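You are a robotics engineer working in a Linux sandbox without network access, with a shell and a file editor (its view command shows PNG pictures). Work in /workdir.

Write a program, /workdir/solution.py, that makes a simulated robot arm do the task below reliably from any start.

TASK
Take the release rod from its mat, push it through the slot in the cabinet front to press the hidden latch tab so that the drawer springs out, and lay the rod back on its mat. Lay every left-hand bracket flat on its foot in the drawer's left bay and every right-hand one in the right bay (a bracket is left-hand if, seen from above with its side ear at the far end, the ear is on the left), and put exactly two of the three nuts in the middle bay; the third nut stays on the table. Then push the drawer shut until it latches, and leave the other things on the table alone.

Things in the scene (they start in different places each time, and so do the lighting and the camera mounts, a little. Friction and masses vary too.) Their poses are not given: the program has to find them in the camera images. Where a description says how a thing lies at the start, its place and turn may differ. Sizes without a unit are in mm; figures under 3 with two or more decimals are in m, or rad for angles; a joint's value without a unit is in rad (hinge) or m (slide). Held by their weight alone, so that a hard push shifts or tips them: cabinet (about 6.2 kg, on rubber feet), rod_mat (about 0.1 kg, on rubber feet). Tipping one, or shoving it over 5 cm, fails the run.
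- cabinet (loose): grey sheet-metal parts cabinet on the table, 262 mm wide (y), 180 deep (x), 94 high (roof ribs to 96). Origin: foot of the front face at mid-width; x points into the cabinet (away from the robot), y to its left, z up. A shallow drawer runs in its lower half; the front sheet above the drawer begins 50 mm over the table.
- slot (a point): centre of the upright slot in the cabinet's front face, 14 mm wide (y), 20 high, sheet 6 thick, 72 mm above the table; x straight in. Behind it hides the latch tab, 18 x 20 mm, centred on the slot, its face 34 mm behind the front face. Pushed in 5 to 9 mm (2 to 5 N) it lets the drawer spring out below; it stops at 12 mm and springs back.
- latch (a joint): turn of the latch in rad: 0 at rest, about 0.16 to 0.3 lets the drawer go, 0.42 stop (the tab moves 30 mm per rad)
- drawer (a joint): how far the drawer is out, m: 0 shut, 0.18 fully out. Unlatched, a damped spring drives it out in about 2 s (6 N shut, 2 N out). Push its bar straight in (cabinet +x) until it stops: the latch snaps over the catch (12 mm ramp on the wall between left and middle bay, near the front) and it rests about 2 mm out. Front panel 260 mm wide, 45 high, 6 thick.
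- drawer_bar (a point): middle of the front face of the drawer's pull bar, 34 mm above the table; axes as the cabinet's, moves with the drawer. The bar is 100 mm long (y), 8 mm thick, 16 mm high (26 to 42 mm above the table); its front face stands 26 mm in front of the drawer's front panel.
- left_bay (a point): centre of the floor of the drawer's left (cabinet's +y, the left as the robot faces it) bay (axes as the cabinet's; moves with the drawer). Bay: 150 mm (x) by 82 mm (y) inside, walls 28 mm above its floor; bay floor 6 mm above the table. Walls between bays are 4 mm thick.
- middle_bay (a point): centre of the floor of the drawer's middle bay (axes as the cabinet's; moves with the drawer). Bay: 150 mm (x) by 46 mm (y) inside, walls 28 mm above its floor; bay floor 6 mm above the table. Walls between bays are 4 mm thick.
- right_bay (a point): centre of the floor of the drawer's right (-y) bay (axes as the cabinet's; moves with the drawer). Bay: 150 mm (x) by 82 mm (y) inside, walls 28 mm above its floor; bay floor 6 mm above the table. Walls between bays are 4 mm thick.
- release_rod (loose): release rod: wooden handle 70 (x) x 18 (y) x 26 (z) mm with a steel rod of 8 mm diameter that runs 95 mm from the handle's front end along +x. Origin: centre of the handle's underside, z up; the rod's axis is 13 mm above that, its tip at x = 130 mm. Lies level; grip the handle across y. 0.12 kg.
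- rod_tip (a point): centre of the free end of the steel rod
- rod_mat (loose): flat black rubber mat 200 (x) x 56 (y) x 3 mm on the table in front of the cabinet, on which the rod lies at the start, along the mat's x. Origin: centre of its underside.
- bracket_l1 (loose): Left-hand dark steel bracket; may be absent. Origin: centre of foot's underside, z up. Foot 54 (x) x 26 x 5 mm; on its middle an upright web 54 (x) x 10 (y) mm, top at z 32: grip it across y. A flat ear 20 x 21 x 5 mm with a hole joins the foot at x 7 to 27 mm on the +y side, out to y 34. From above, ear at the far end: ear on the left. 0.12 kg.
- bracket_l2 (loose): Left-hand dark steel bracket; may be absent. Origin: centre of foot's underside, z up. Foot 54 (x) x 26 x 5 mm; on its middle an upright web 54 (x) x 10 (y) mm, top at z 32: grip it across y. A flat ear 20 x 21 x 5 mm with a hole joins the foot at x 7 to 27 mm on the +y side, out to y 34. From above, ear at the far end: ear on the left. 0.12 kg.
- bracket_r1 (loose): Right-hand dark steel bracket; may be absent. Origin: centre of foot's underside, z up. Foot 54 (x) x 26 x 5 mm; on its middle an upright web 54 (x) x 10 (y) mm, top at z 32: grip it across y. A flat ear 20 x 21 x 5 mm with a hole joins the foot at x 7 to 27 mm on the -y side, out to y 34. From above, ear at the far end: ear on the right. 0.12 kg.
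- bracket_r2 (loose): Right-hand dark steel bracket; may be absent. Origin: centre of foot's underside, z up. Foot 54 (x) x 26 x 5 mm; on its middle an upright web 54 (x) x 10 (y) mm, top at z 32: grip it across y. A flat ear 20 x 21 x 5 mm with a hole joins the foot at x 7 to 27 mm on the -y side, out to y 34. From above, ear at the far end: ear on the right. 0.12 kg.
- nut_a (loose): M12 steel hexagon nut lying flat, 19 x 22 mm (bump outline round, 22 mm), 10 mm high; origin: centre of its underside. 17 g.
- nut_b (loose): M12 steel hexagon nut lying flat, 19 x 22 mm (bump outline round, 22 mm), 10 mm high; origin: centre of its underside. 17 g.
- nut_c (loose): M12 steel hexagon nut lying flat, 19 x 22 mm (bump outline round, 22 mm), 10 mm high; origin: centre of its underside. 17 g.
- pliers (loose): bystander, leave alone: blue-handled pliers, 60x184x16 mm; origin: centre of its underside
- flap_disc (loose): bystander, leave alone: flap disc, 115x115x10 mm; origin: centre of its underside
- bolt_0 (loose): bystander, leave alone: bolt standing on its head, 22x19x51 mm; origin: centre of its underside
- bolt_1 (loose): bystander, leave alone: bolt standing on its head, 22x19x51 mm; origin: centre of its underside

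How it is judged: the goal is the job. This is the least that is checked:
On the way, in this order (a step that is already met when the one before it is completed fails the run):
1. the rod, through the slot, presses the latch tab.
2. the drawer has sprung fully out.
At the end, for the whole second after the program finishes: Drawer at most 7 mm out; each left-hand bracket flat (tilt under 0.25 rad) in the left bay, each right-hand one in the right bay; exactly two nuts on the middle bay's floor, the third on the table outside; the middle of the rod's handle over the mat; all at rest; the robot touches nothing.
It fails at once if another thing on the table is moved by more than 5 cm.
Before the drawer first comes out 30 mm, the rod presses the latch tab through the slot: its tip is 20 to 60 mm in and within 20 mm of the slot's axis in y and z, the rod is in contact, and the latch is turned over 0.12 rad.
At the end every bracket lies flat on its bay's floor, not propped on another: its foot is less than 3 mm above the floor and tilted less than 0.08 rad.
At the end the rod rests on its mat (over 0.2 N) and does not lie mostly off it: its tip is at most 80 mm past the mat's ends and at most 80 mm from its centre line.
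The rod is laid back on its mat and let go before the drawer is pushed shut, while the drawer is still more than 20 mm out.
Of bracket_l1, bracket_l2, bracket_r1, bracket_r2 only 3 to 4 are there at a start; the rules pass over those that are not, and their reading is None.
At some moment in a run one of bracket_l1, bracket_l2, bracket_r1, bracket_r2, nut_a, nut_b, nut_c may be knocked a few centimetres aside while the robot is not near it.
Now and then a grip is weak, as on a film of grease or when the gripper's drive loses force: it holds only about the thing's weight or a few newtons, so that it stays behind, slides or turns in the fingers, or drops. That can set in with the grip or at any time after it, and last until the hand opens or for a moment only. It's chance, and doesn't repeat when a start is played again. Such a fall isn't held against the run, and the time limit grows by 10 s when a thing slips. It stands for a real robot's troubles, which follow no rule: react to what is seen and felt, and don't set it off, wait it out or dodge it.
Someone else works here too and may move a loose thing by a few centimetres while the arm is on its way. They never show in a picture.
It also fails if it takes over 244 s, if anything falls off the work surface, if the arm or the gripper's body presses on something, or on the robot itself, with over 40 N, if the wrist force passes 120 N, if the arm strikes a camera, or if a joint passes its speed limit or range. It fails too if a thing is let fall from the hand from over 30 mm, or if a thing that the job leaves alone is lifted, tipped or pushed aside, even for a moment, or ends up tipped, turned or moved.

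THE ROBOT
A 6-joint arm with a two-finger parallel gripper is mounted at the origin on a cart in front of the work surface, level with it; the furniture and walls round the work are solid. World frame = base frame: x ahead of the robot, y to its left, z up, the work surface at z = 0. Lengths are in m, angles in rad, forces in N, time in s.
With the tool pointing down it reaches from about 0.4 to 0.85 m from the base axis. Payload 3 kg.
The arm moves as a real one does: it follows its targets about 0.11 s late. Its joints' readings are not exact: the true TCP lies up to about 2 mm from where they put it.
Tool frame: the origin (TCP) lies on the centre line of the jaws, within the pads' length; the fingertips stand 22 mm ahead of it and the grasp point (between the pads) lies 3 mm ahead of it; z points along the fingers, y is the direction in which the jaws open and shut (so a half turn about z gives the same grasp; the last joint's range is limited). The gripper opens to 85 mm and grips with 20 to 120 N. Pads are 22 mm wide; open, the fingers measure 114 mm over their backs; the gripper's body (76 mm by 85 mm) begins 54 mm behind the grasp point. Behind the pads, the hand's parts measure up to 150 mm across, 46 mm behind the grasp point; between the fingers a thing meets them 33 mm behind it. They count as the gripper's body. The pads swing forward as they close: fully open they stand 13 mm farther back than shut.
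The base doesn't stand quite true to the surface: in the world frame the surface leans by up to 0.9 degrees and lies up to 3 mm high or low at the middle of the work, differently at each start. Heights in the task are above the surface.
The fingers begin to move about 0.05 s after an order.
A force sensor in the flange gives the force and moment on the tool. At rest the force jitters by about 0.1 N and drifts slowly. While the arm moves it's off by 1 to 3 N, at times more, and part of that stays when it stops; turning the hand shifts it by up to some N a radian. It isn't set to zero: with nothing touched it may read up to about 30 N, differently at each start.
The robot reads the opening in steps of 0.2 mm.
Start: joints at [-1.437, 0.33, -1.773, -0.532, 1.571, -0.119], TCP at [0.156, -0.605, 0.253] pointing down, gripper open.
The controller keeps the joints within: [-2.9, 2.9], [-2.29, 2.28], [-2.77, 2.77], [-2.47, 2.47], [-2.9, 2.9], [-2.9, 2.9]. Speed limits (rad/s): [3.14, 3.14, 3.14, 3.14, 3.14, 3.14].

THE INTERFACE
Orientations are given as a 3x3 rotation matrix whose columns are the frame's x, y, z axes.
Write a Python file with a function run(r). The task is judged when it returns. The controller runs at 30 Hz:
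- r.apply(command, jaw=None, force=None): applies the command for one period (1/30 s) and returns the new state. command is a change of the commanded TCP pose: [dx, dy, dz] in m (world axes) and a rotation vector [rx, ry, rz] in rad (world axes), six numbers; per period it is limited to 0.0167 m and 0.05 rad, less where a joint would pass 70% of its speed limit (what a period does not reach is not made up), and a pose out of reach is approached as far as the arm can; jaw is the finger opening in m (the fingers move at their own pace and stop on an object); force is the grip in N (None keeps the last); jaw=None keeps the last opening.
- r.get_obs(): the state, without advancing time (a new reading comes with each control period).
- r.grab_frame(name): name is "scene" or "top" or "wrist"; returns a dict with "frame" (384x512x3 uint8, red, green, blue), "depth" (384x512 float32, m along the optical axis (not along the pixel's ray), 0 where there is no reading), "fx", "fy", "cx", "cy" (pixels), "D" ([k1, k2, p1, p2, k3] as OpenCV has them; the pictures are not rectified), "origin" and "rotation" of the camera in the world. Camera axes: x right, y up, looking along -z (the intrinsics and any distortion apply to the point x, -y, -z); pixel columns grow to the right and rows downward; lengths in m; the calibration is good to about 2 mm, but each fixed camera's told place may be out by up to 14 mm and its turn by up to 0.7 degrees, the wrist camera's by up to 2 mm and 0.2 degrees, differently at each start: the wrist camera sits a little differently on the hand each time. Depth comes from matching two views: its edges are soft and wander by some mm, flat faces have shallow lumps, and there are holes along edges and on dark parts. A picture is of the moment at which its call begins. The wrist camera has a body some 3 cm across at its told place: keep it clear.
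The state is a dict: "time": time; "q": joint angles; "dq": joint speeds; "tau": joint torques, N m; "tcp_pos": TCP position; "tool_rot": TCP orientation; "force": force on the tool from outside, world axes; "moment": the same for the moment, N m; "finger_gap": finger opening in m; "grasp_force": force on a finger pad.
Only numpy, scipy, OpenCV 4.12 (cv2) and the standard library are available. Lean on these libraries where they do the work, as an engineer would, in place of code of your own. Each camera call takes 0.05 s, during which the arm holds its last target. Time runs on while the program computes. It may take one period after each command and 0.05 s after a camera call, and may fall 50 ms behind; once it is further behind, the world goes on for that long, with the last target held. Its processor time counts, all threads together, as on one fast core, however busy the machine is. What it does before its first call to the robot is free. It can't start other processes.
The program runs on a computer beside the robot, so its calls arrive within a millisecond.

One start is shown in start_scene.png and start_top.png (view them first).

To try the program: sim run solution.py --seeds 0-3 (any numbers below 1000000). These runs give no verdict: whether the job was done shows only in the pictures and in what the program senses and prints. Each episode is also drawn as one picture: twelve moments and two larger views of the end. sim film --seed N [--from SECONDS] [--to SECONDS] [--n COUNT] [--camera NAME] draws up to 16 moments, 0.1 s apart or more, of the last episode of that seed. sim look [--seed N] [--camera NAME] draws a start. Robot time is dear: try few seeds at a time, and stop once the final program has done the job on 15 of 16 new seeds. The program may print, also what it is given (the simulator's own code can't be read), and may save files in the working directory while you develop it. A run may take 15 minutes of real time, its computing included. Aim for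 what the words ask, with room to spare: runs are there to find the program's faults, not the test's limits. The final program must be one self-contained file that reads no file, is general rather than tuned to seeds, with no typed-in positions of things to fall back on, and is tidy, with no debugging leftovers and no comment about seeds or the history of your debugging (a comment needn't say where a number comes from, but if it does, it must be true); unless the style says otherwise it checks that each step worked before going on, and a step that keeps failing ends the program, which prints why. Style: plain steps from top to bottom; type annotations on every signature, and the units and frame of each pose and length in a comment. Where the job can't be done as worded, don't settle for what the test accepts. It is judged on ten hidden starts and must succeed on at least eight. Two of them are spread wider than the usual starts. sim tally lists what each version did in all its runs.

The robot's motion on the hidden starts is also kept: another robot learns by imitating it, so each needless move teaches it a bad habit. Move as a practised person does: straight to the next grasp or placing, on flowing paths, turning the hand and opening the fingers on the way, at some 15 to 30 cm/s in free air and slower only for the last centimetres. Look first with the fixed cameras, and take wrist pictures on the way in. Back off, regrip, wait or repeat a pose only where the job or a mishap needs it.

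View /workdir/start_scene.png

View /workdir/start_top.png

```bash
cd /workdir; ls -la; sim --help; sim run --help; sim film --help; sim look --help; python3 -c "import sys,numpy,scipy,cv2;print(sys.version,numpy.__version__,scipy.__version__,cv2.__version__)"; nproc; python3 -c "import matplotlib"
```

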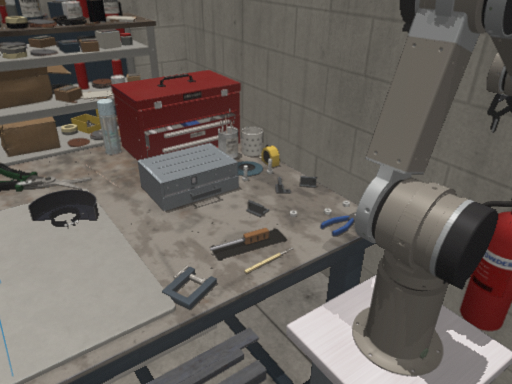

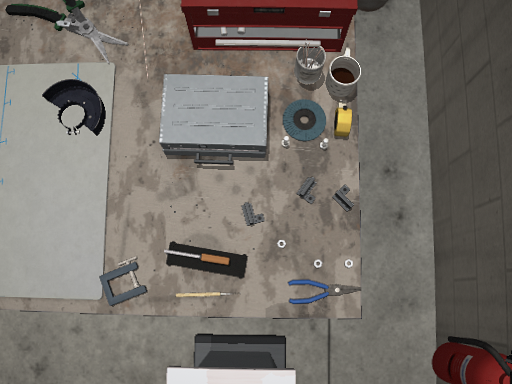

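```text
total 536
drwxr-xr-x  3 agent agent   4096 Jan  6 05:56 .
drwxr-xr-x 23 root  root    4096 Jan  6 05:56 ..
drwxr-xr-x  2 agent agent   4096 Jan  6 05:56 pics
-rw-r--r--  1 agent agent 273844 Jan  1  1970 start_scene.png
-rw-r--r--  1 agent agent 261717 Jan  1  1970 start_top.png
usage: sim [-h] {run,look,film,tally} ...

positional arguments:
  {run,look,film,tally}

options:
  -h, --help            show this help message and exit
usage: sim run [-h] [--seeds SEEDS] [--film] program

positional arguments:
  program

options:
  -h, --help     show this help message and exit
  --seeds SEEDS
  --film
usage: sim film [-h] [--seed SEED] [--from START] [--to STOP] [--n N]
                [--camera CAMERA]

options:
  -h, --help       show this help message and exit
  --seed SEED
  --from START
  --to STOP
  --n N
  --camera CAMERA
usage: sim look [-h] [--seed SEED] [--camera CAMERA]

options:
  -h, --help       show this help message and exit
  --seed SEED
  --camera CAMERA
3.13.15 (main, Aug  5 2026, 12:25:43) [GCC 15.3.0] 2.3.5 1.16.1 4.12.0
4
Traceback (most recent call last):
  File "<string>", line 1, in <module>
    import matplotlib
ModuleNotFoundError: No module named 'matplotlib'
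```

```bash
cd /workdir; for s in 0 1 2 3 4 5; do sim look --seed $s --camera top; done; sim look --seed 0 --camera wrist; ls pics; sim tally
```

```text
picture: /workdir/pics/look_1.png
picture: /workdir/pics/look_2.png
picture: /workdir/pics/look_3.png
picture: /workdir/pics/look_4.png
picture: /workdir/pics/look_5.png
picture: /workdir/pics/look_6.png
picture: /workdir/pics/look_7.png
look_1.png
look_2.png
look_3.png
look_4.png
look_5.png
look_6.png
look_7.png
no runs yet
```

```bash
cd /workdir; python3 -c "
import cv2,numpy as np
im=[cv2.imread(f'pics/look_{i}.png') for i in range(1,8)]
print([i.shape for i in im])
cv2.imwrite('m.png',np.vstack([np.hstack(im[0:3]),np.hstack(im[3:6])]))"
```

View /workdir/m.png

View /workdir/pics/look_7.png

```text
[(384, 512, 3), (384, 512, 3), (384, 512, 3), (384, 512, 3), (384, 512, 3), (384, 512, 3), (384, 512, 3)]
```

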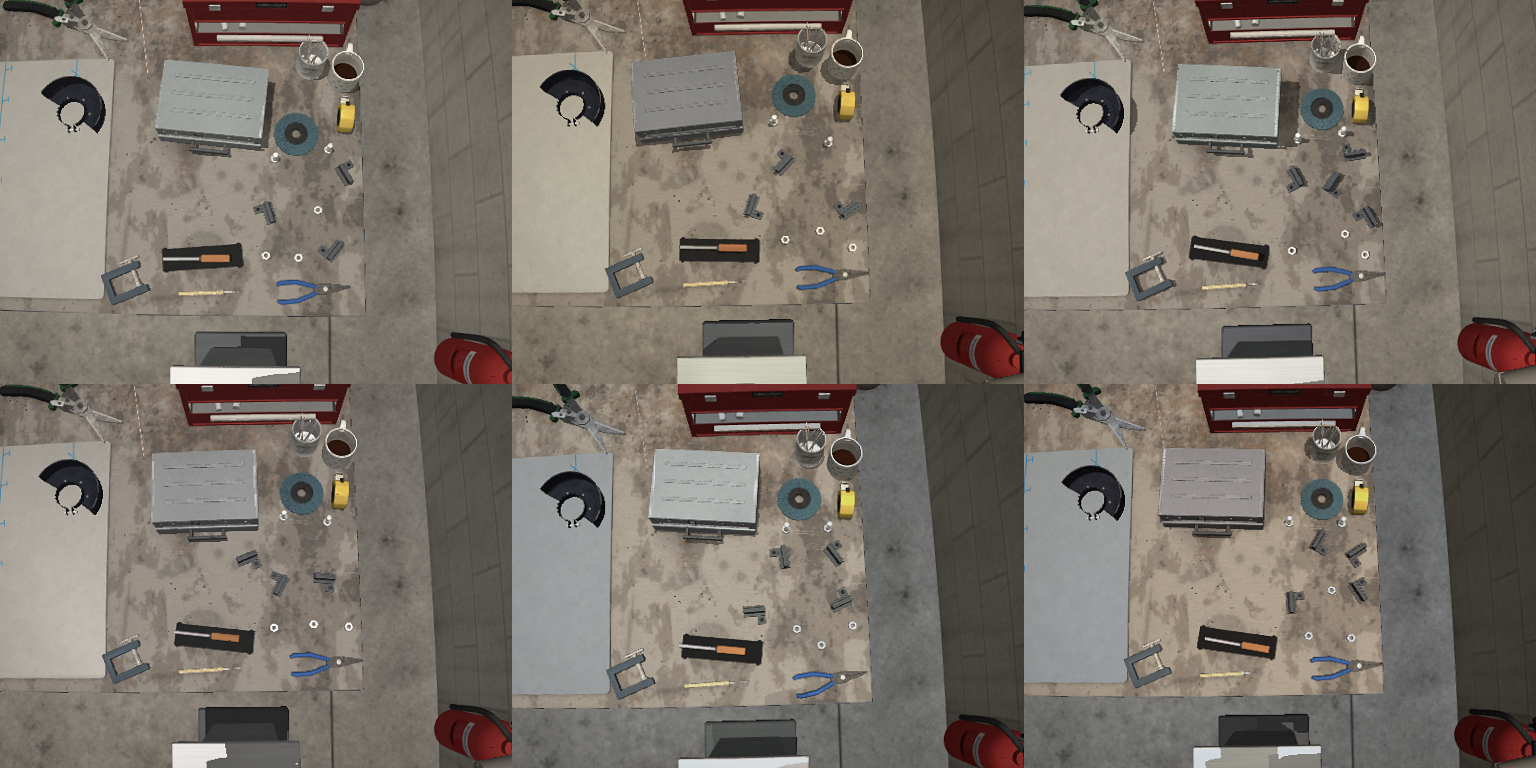

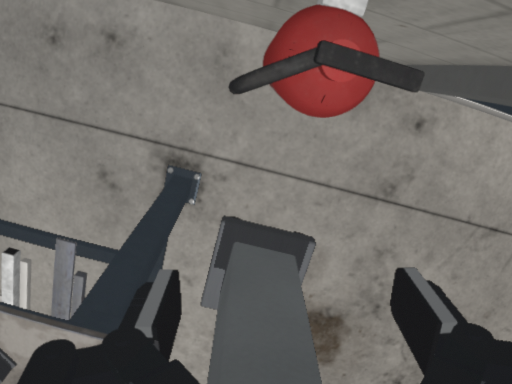

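```bash
cd /workdir; mkdir -p data dev; cat > dev/probe0.py <<'E'
import numpy as np, pickle, os, time
def run(r):
    o=r.get_obs()
    d={'obs':o}
    for n in ('top','scene','wrist'):
        d[n]=r.grab_frame(n)
    d['top2']=r.grab_frame('top')
    d['top3']=r.grab_frame('top')
    k=len([f for f in os.listdir('data') if f.startswith('s_')])
    pickle.dump(d,open(f'data/s_{abs(hash(d["top"]["origin"].tobytes()))%100000}.pkl','wb'))
    print(o)
    for n in ('top','scene','wrist'):
        print(n,{k:v for k,v in d[n].items() if k not in('frame','depth')})
E
sim run dev/probe0.py --seeds 0-2; ls data
```

```text
seed 0: ran (1.55 s)
  peaks (forces smoothed over 0.04 s; joint_speed as a share of its limit): {'wrist_N': 0.03, 'joint_speed': 0.0}
  printed:
    {'time': 0.0, 'q': array([-1.43696347,  0.33038259, -1.77327817, -0.53166999,  1.57079946,
           -0.11900644]), 'dq': array([ 1.71761229e-03, -9.93353648e-04, -3.50500731e-03, -1.68667636e-03,
           -3.08248332e-03, -8.72808047e-05]), 'tau': array([-8.88719145e-02, -3.72055074e+01,  2.31029620e+01, -5.65457540e+00,
            2.25258265e-03,  2.90541267e-03]), 'tcp_pos': array([ 0.15630499, -0.60491939,  0.25273126]), 'tool_rot': array([[ 2.50153888e-01, -9.68206077e-01, -1.56274122e-04],
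           [-9.68205364e-01, -2.50153895e-01,  1.18418693e-03],
           [-1.18562957e-03, -1.44923523e-04, -9.99999287e-01]]), 'force': array([  4.10186643,   7.76299687, -12.99531401]), 'moment': array([ 0.26794947, -0.01286669,  0.07736258]), 'grasp_force': 0.0, 'finger_gap': 0.08547}
    top {'fx': 547.6427401787797, 'fy': 547.6427401787797, 'cx': 251.14966792205686, 'cy': 194.50664470066206, 'D': array([-0.15578106,  0.        ,  0.        ,  0.        ,  0.        ]), 'origin': array([ 0.35995196, -0.04673398,  1.37532507]), 'rotation': array([[-0.00307877,  0.98680226, -0.16190067],
           [-0.99997256, -0.00412907, -0.00615121],
           [-0.00673853,  0.16187729,  0.98678789]])}
    scene {'fx': 421.21588990638327, 'fy': 421.21588990638327, 'cx': 250.83037875037104, 'cy': 188.21990109865177, 'D': array([0.04969774, 0.        , 0.        , 0.        , 0.        ]), 'origin': array([-0.31564149,  0.57733805,  0.68371695]), 'rotation': array([[-0.62441902,  0.37234216, -0.68663105],
           [-0.78041599, -0.3339004 ,  0.5286411 ],
           [-0.03243101,  0.86595141,  0.49907554]])}
    wrist {'fx': 378.2528632714024, 'fy': 378.2528632714024, 'cx': 253.12957089325084, 'cy': 191.78763572770623, 'D': array([-0.11887865,  0.        ,  0.        ,  0.        ,  0.        ]), 'origin': array([ 0.18999282, -0.6834382 ,  0.37297952]), 'rotation': array([[-0.96842221,  0.23545712,  0.08196563],
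           [-0.24931394, -0.91588673, -0.3146332 ],
           [ 0.0009886 , -0.32513296,  0.9456678 ]])}
seed 1: ran (1.55 s)
  peaks (forces smoothed over 0.04 s; joint_speed as a share of its limit): {'wrist_N': 0.02, 'joint_speed': 0.0}
  printed:
    {'time': 0.0, 'q': array([-1.43720913,  0.33038593, -1.7732812 , -0.53167347,  1.57079762,
           -0.11899854]), 'dq': array([-0.00076367,  0.00050399, -0.00264733, -0.00035006,  0.00365774,
            0.00289254]), 'tau': array([ 4.84351248e-01, -4.93025596e+01,  2.30224119e+01, -5.64466634e+00,
            2.27579772e-02,  6.76408131e-03]), 'tcp_pos': array([ 0.15615594, -0.60495736,  0.25272848]), 'tool_rot': array([[ 2.49908382e-01, -9.68269475e-01, -1.58194208e-04],
           [-9.68268758e-01, -2.49908391e-01,  1.18684195e-03],
           [-1.18871690e-03, -1.43427243e-04, -9.99999283e-01]]), 'force': array([ 1.12266741, -7.48681336, -3.35334112]), 'moment': array([ 0.02223176, -0.00452214,  0.02438472]), 'grasp_force': 0.0, 'finger_gap': 0.08547}
    top {'fx': 547.6427401787797, 'fy': 547.6427401787797, 'cx': 251.14966792205686, 'cy': 194.50664470066206, 'D': array([-0.15578106,  0.        ,  0.        ,  0.        ,  0.        ]), 'origin': array([ 0.36640152, -0.04180364,  1.36401907]), 'rotation': array([[-1.88556884e-02,  9.91816759e-01, -1.26269472e-01],
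           [-9.99822204e-01, -1.87244404e-02,  2.22636608e-03],
           [-1.56178016e-04,  1.26289002e-01,  9.91993480e-01]])}
    scene {'fx': 421.21588990638327, 'fy': 421.21588990638327, 'cx': 250.83037875037104, 'cy': 188.21990109865177, 'D': array([0.04969774, 0.        , 0.        , 0.        , 0.        ]), 'origin': array([-0.28779926,  0.60429869,  0.68042446]), 'rotation': array([[-5.92141834e-01,  4.01227431e-01, -6.98845188e-01],
           [-8.05833718e-01, -2.95106746e-01,  5.13365393e-01],
           [-2.57651541e-04,  8.67138142e-01,  4.98067642e-01]])}
    wrist {'fx': 378.2528632714024, 'fy': 378.2528632714024, 'cx': 253.12957089325084, 'cy': 191.78763572770623, 'D': array([-0.11887865,  0.        ,  0.        ,  0.        ,  0.        ]), 'origin': array([ 0.18982318, -0.68348575,  0.37298005]), 'rotation': array([[-0.96848414,  0.23522872,  0.08188964],
           [-0.24907324, -0.91594555, -0.3146526 ],
           [ 0.00099112, -0.32513257,  0.94566793]])}
seed 2: ran (1.55 s)
  peaks (forces smoothed over 0.04 s; joint_speed as a share of its limit): {'wrist_N': 0.02, 'joint_speed': 0.0}
  printed:
    {'time': 0.0, 'q': array([-1.43688565,  0.33038538, -1.77328078, -0.53167041,  1.57079773,
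           -0.11899647]), 'dq': array([-0.00108973, -0.00143243,  0.00244467,  0.00051438,  0.00195461,
           -0.00277827]), 'tau': array([-2.23823693e-01, -4.90134008e+01,  2.31210495e+01, -5.65448999e+00,
           -2.74811048e-04, -5.19046261e-03]), 'tcp_pos': array([ 0.15635159, -0.60490635,  0.25272832]), 'tool_rot': array([[ 2.50219586e-01, -9.68189100e-01, -1.58750187e-04],
           [-9.68188381e-01, -2.50219595e-01,  1.18887460e-03],
           [-1.19077784e-03, -1.43779625e-04, -9.99999281e-01]]), 'force': array([ -0.30776586,  -2.78213435, -11.1751466 ]), 'moment': array([ 0.04912903, -0.17126645,  0.04193494]), 'grasp_force': 0.0, 'finger_gap': 0.08547}
    top {'fx': 547.6427401787797, 'fy': 547.6427401787797, 'cx': 251.14966792205686, 'cy': 194.50664470066206, 'D': array([-0.15578106,  0.        ,  0.        ,  0.        ,  0.        ]), 'origin': array([ 0.33907074, -0.0688313 ,  1.39821254]), 'rotation': array([[-0.03031519,  0.98591901, -0.16445272],
           [-0.99933846, -0.03320302, -0.0148392 ],
           [-0.02009058,  0.16389407,  0.98627334]])}
    scene {'fx': 421.21588990638327, 'fy': 421.21588990638327, 'cx': 250.83037875037104, 'cy': 188.21990109865177, 'D': array([0.04969774, 0.        , 0.        , 0.        , 0.        ]), 'origin': array([-0.32483982,  0.58211377,  0.6799071 ]), 'rotation': array([[-0.60018787,  0.39295121, -0.6966806 ],
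           [-0.79974588, -0.30946821,  0.5144278 ],
           [-0.01345547,  0.86592077,  0.50000018]])}
    wrist {'fx': 378.2528632714024, 'fy': 378.2528632714024, 'cx': 253.12957089325084, 'cy': 191.78763572770623, 'D': array([-0.11887865,  0.        ,  0.        ,  0.        ,  0.        ]), 'origin': array([ 0.19004306, -0.68342369,  0.37297965]), 'rotation': array([[-0.96840459,  0.23552203,  0.08198737],
           [-0.2493824 , -0.91586994, -0.31462782],
           [ 0.00098798, -0.32513323,  0.9456677 ]])}
3 run
s_34234.pkl
s_39279.pkl
s_81096.pkl
```

```bash
cd /workdir; cat > dev/lib.py <<'E'
import numpy as np, cv2, pickle, glob
def rays(f):
    h,w=f['depth'].shape
    K=np.array([[f['fx'],0,f['cx']],[0,f['fy'],f['cy']],[0,0,1]])
    u,v=np.meshgrid(np.arange(w),np.arange(h))
    p=cv2.undistortPointsIter(np.stack([u,v],-1).reshape(-1,1,2).astype(np.float64),K,f['D'],None,None,(3,20,1e-9)).reshape(h,w,2)
    return np.stack([p[...,0],-p[...,1],-np.ones((h,w))],-1)
def cloud(f):
    return (rays(f)*f['depth'][...,None])@f['rotation'].T+f['origin']
def hcol(z,lo,hi,valid):
    c=cv2.applyColorMap(np.clip((z-lo)/(hi-lo)*255,0,255).astype(np.uint8),cv2.COLORMAP_TURBO)
    c[~valid]=0
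    return c
E
cat > dev/v1.py <<'E'
from lib import *
d=pickle.load(open(sorted(glob.glob('../data/s_*'))[0],'rb'))
f=d['top'];P=cloud(f);v=f['depth']>0
c=hcol(P[...,2],-0.02,0.05,v)
sl=np.s_[40:320,130:390]
a=np.hstack([f['frame'][...,::-1][sl],c[sl]])
cv2.imwrite('../m.png',cv2.resize(a,None,fx=3,fy=3,interpolation=cv2.INTER_NEAREST))
print(np.std((d['top2']['depth']-f['depth'])[150:250,130:230]),np.std(d['top2']['frame'].astype(float)-f['frame']))
print(P[300,130],P[300,360],P[60,360],P[200,200], np.std(P[170:230,130:230,2]))
f=d['scene'];P=cloud(f);v=f['depth']>0
c=hcol(P[...,2],-0.02,0.1,v)
sl=np.s_[120:310,120:380]
a=np.hstack([f['frame'][...,::-1][sl],c[sl]])
cv2.imwrite('../m2.png',cv2.resize(a,None,fx=3,fy=3,interpolation=cv2.INTER_NEAREST))
o=d['obs'];w=d['wrist']
print(o['tool_rot'].T@(w['origin']-o['tcp_pos']),o['tool_rot'].T@w['rotation'])
E
cd dev; python3 v1.py
```

View /workdir/m.png

View /workdir/m2.png

```text
0.14838181 0.801250630507717
[0.28169396 0.26058269 0.00198957] [ 0.2100363  -0.48207931 -0.87668631] [ 1.23814485 -0.53386655 -0.89875008] [0.52717287 0.08275208 0.01155781] 0.08952561297539374
[ 0.08430737 -0.0129913  -0.12035001] [[-8.63642739e-04  9.46053584e-01  3.24009060e-01]
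 [ 9.99998985e-01  1.18432422e-03 -7.92546701e-04]
 [-1.13352342e-03  3.24008047e-01 -9.46053646e-01]]
```

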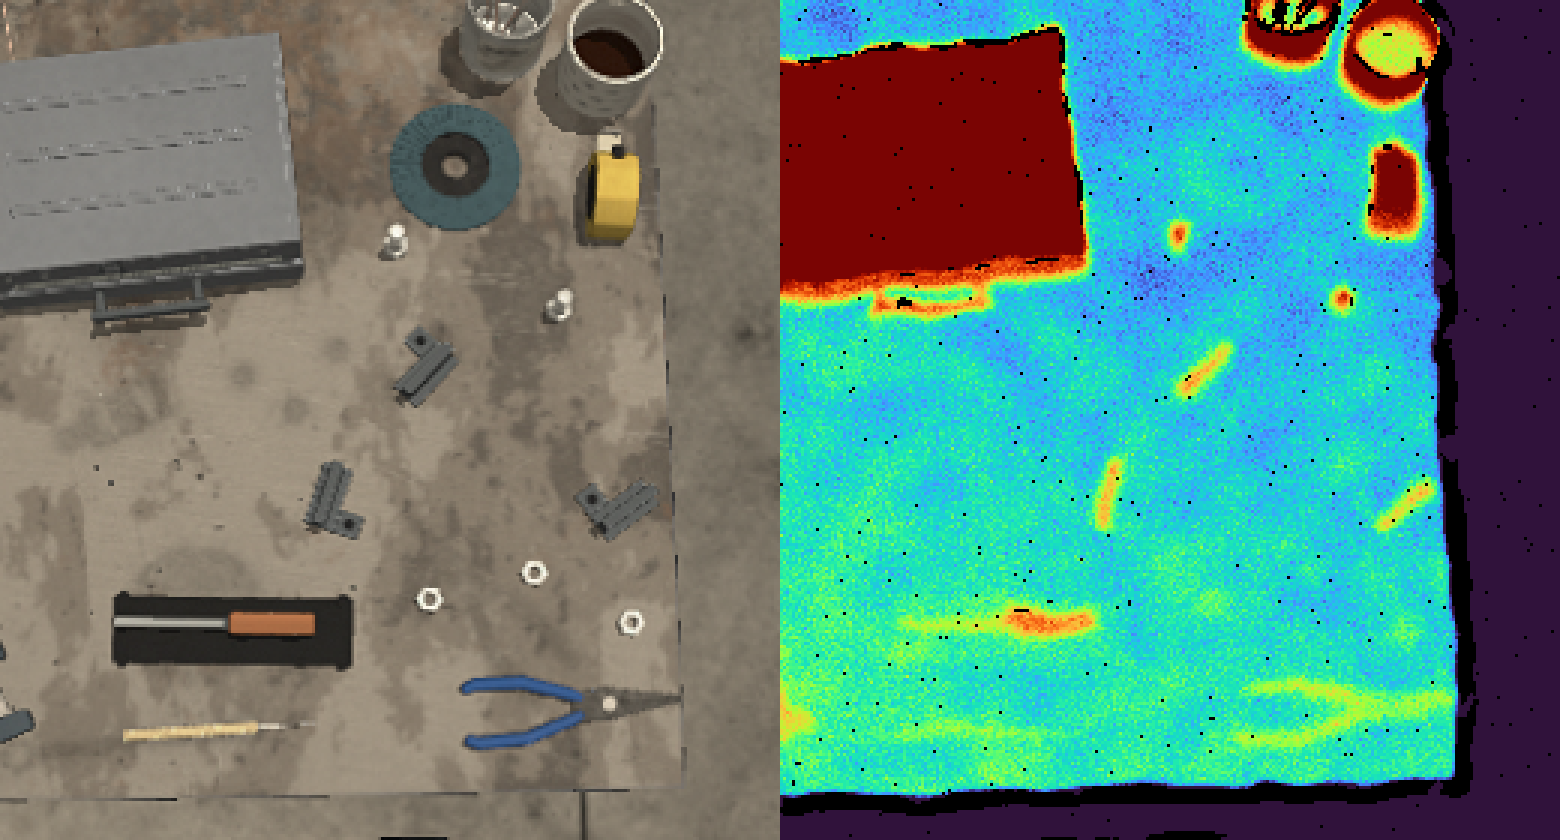

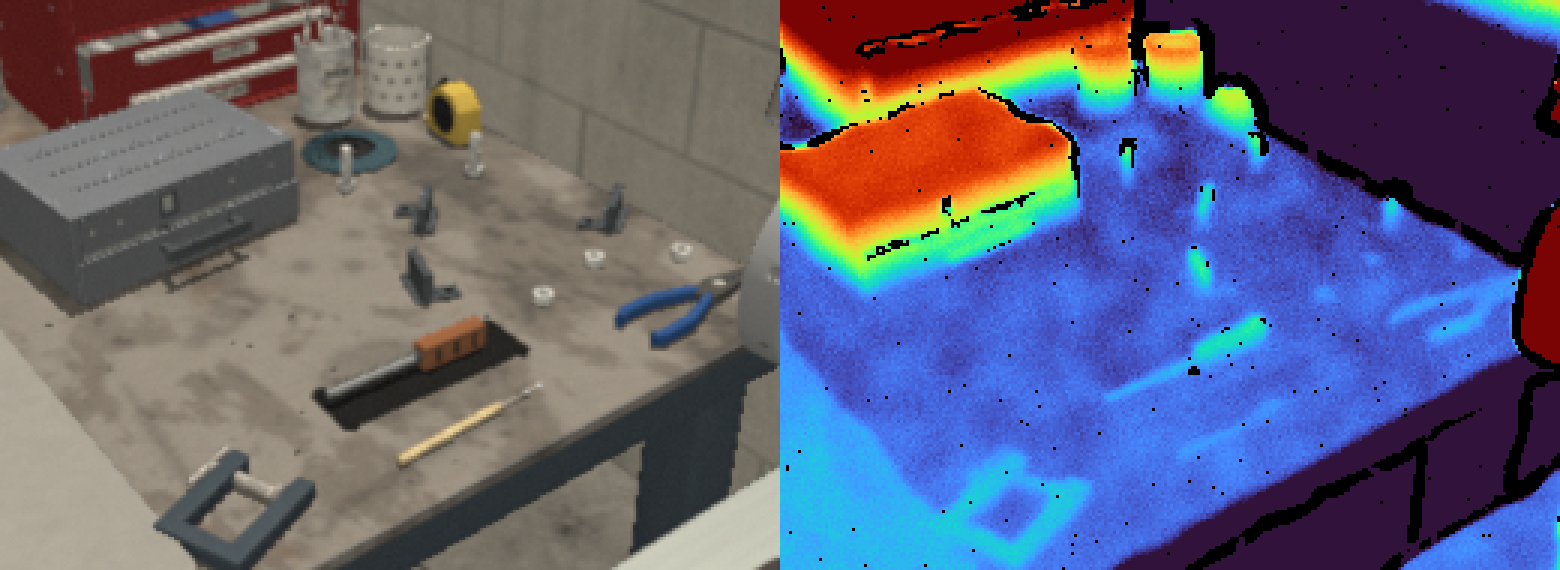

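```bash
cd /workdir; for s in $(seq 6 29); do sim look --seed $s --camera top >/dev/null; done; python3 -c "
import cv2,numpy as np
im=[cv2.imread(f'pics/look_{i}.png')[30:330,90:390] for i in range(8,32)]
for k,i in enumerate(im): cv2.putText(i,str(k+6),(5,20),0,0.6,(0,255,255),2)
cv2.imwrite('m.png',np.vstack([np.hstack(im[6*k:6*k+6]) for k in range(4)]))"; sim tally
```

View /workdir/m.png

```text
version 1, dev/probe0.py: 3 runs, on seeds 0-2; peak wrist force 0 N, highest fall 0 mm, largest shift of a thing to be left alone 0 mm
The program as it stands hasn't run.
```

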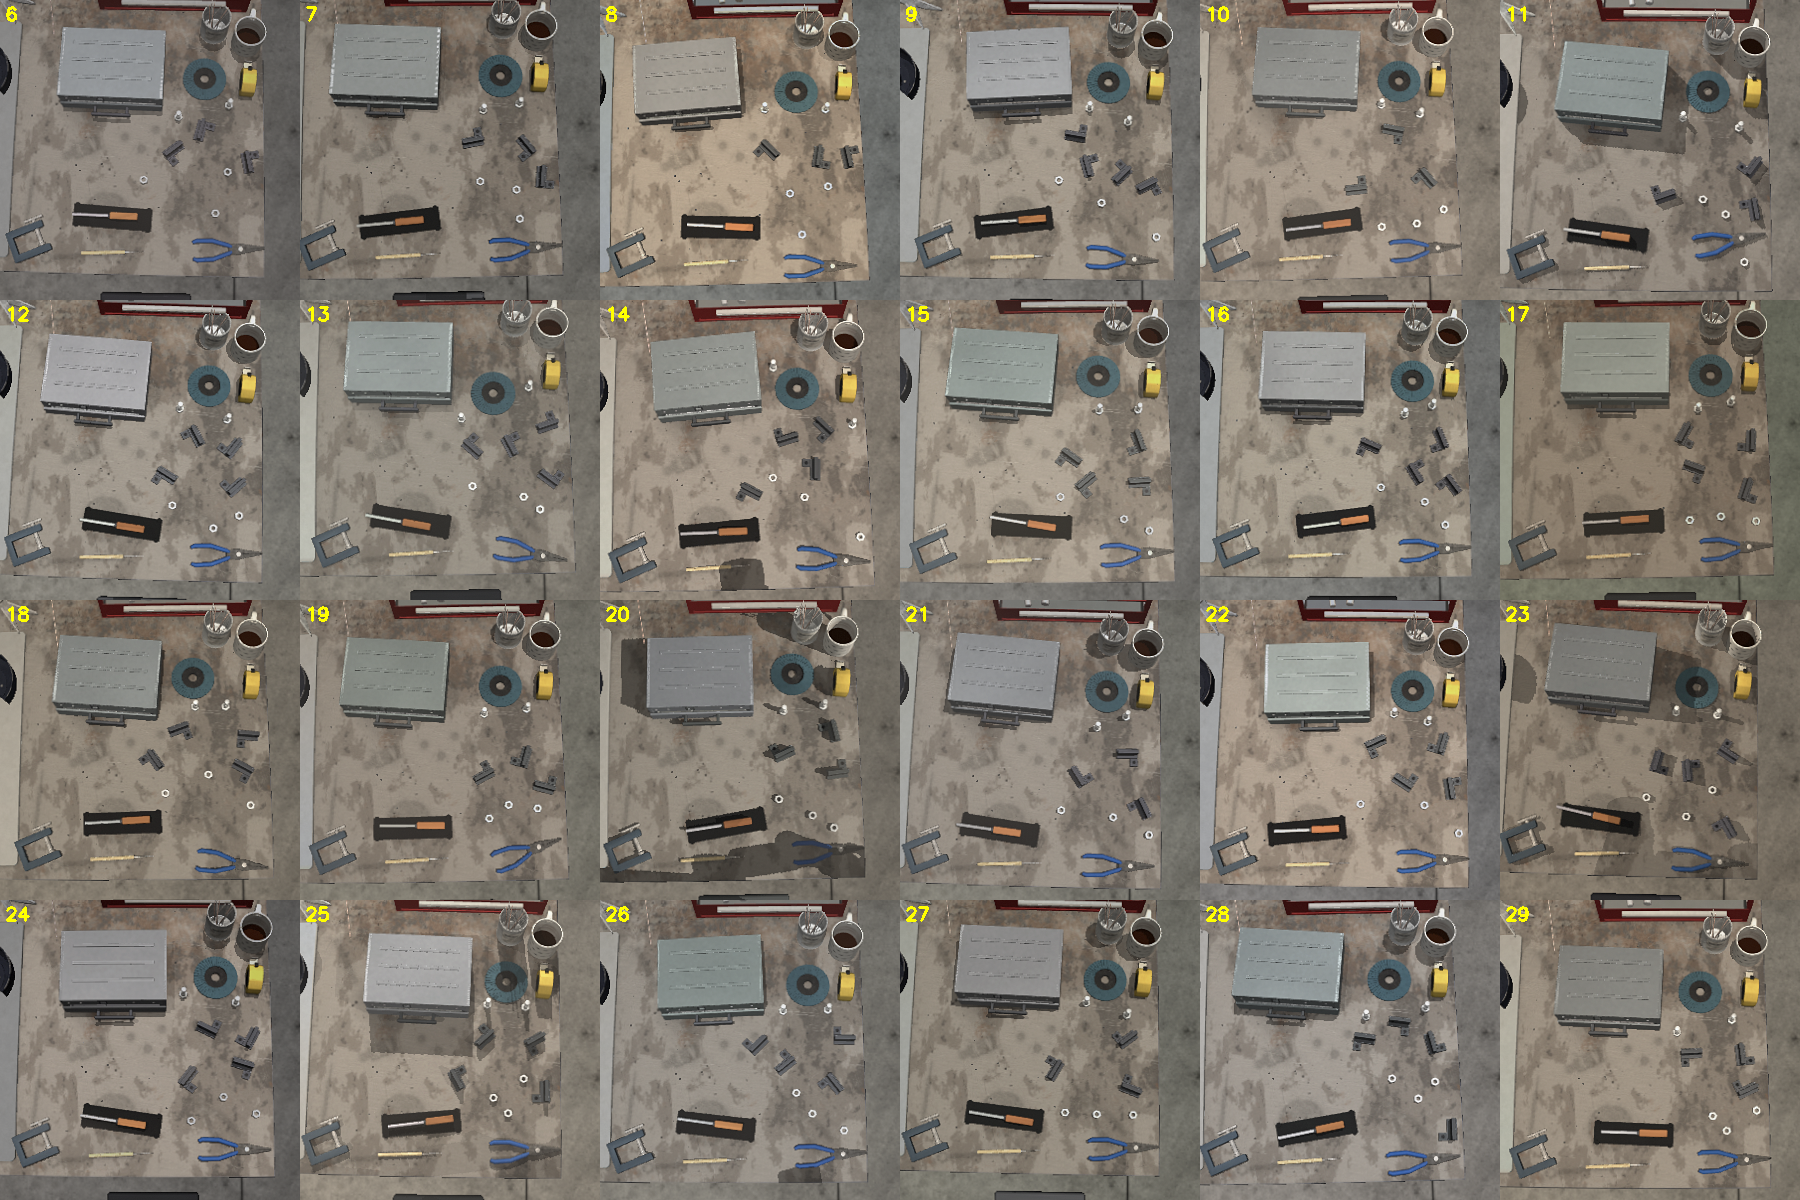

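```bash
cd /workdir/dev; cat > v2.py <<'E'
from lib import *
for fn in sorted(glob.glob('../data/s_*')):
    d=pickle.load(open(fn,'rb'));print(fn,d['top']['origin'])
d=pickle.load(open(sorted(glob.glob('../data/s_*'))[0],'rb'))
f=d['top'];P=cloud(f)
for n,(u,v) in dict(b1=(428,370),b2=(328,495),b3=(625,510),n1=(430,598),n2=(534,572),n3=(631,622),handle=(272,623),tip=(115,622),bar=(150,313),cabR=(298,240),cabfoot=(302,280),bolt=(396,245),corner=(680,790)).items():
    print(n,P[40+v//3,130+u//3].round(3))
E
python3 v2.py
```

```text
../data/s_34234.pkl [ 0.36640152 -0.04180364  1.36401907]
../data/s_39279.pkl [ 0.35995196 -0.04673398  1.37532507]
../data/s_81096.pkl [ 0.33907074 -0.0688313   1.39821254]
b1 [ 0.614 -0.098  0.03 ]
b2 [ 0.512 -0.014  0.024]
b3 [ 0.495 -0.259  0.018]
n1 [ 0.427 -0.097  0.011]
n2 [ 0.448 -0.185  0.001]
n3 [ 0.404 -0.263  0.005]
handle [0.409 0.033 0.039]
tip [0.412 0.164 0.007]
bar [0.667 0.131 0.027]
cabR [0.712 0.005 0.082]
cabfoot [0.698 0.006 0.004]
bolt [ 0.722 -0.076  0.027]
corner [ 0.366 -0.042  1.364]
```

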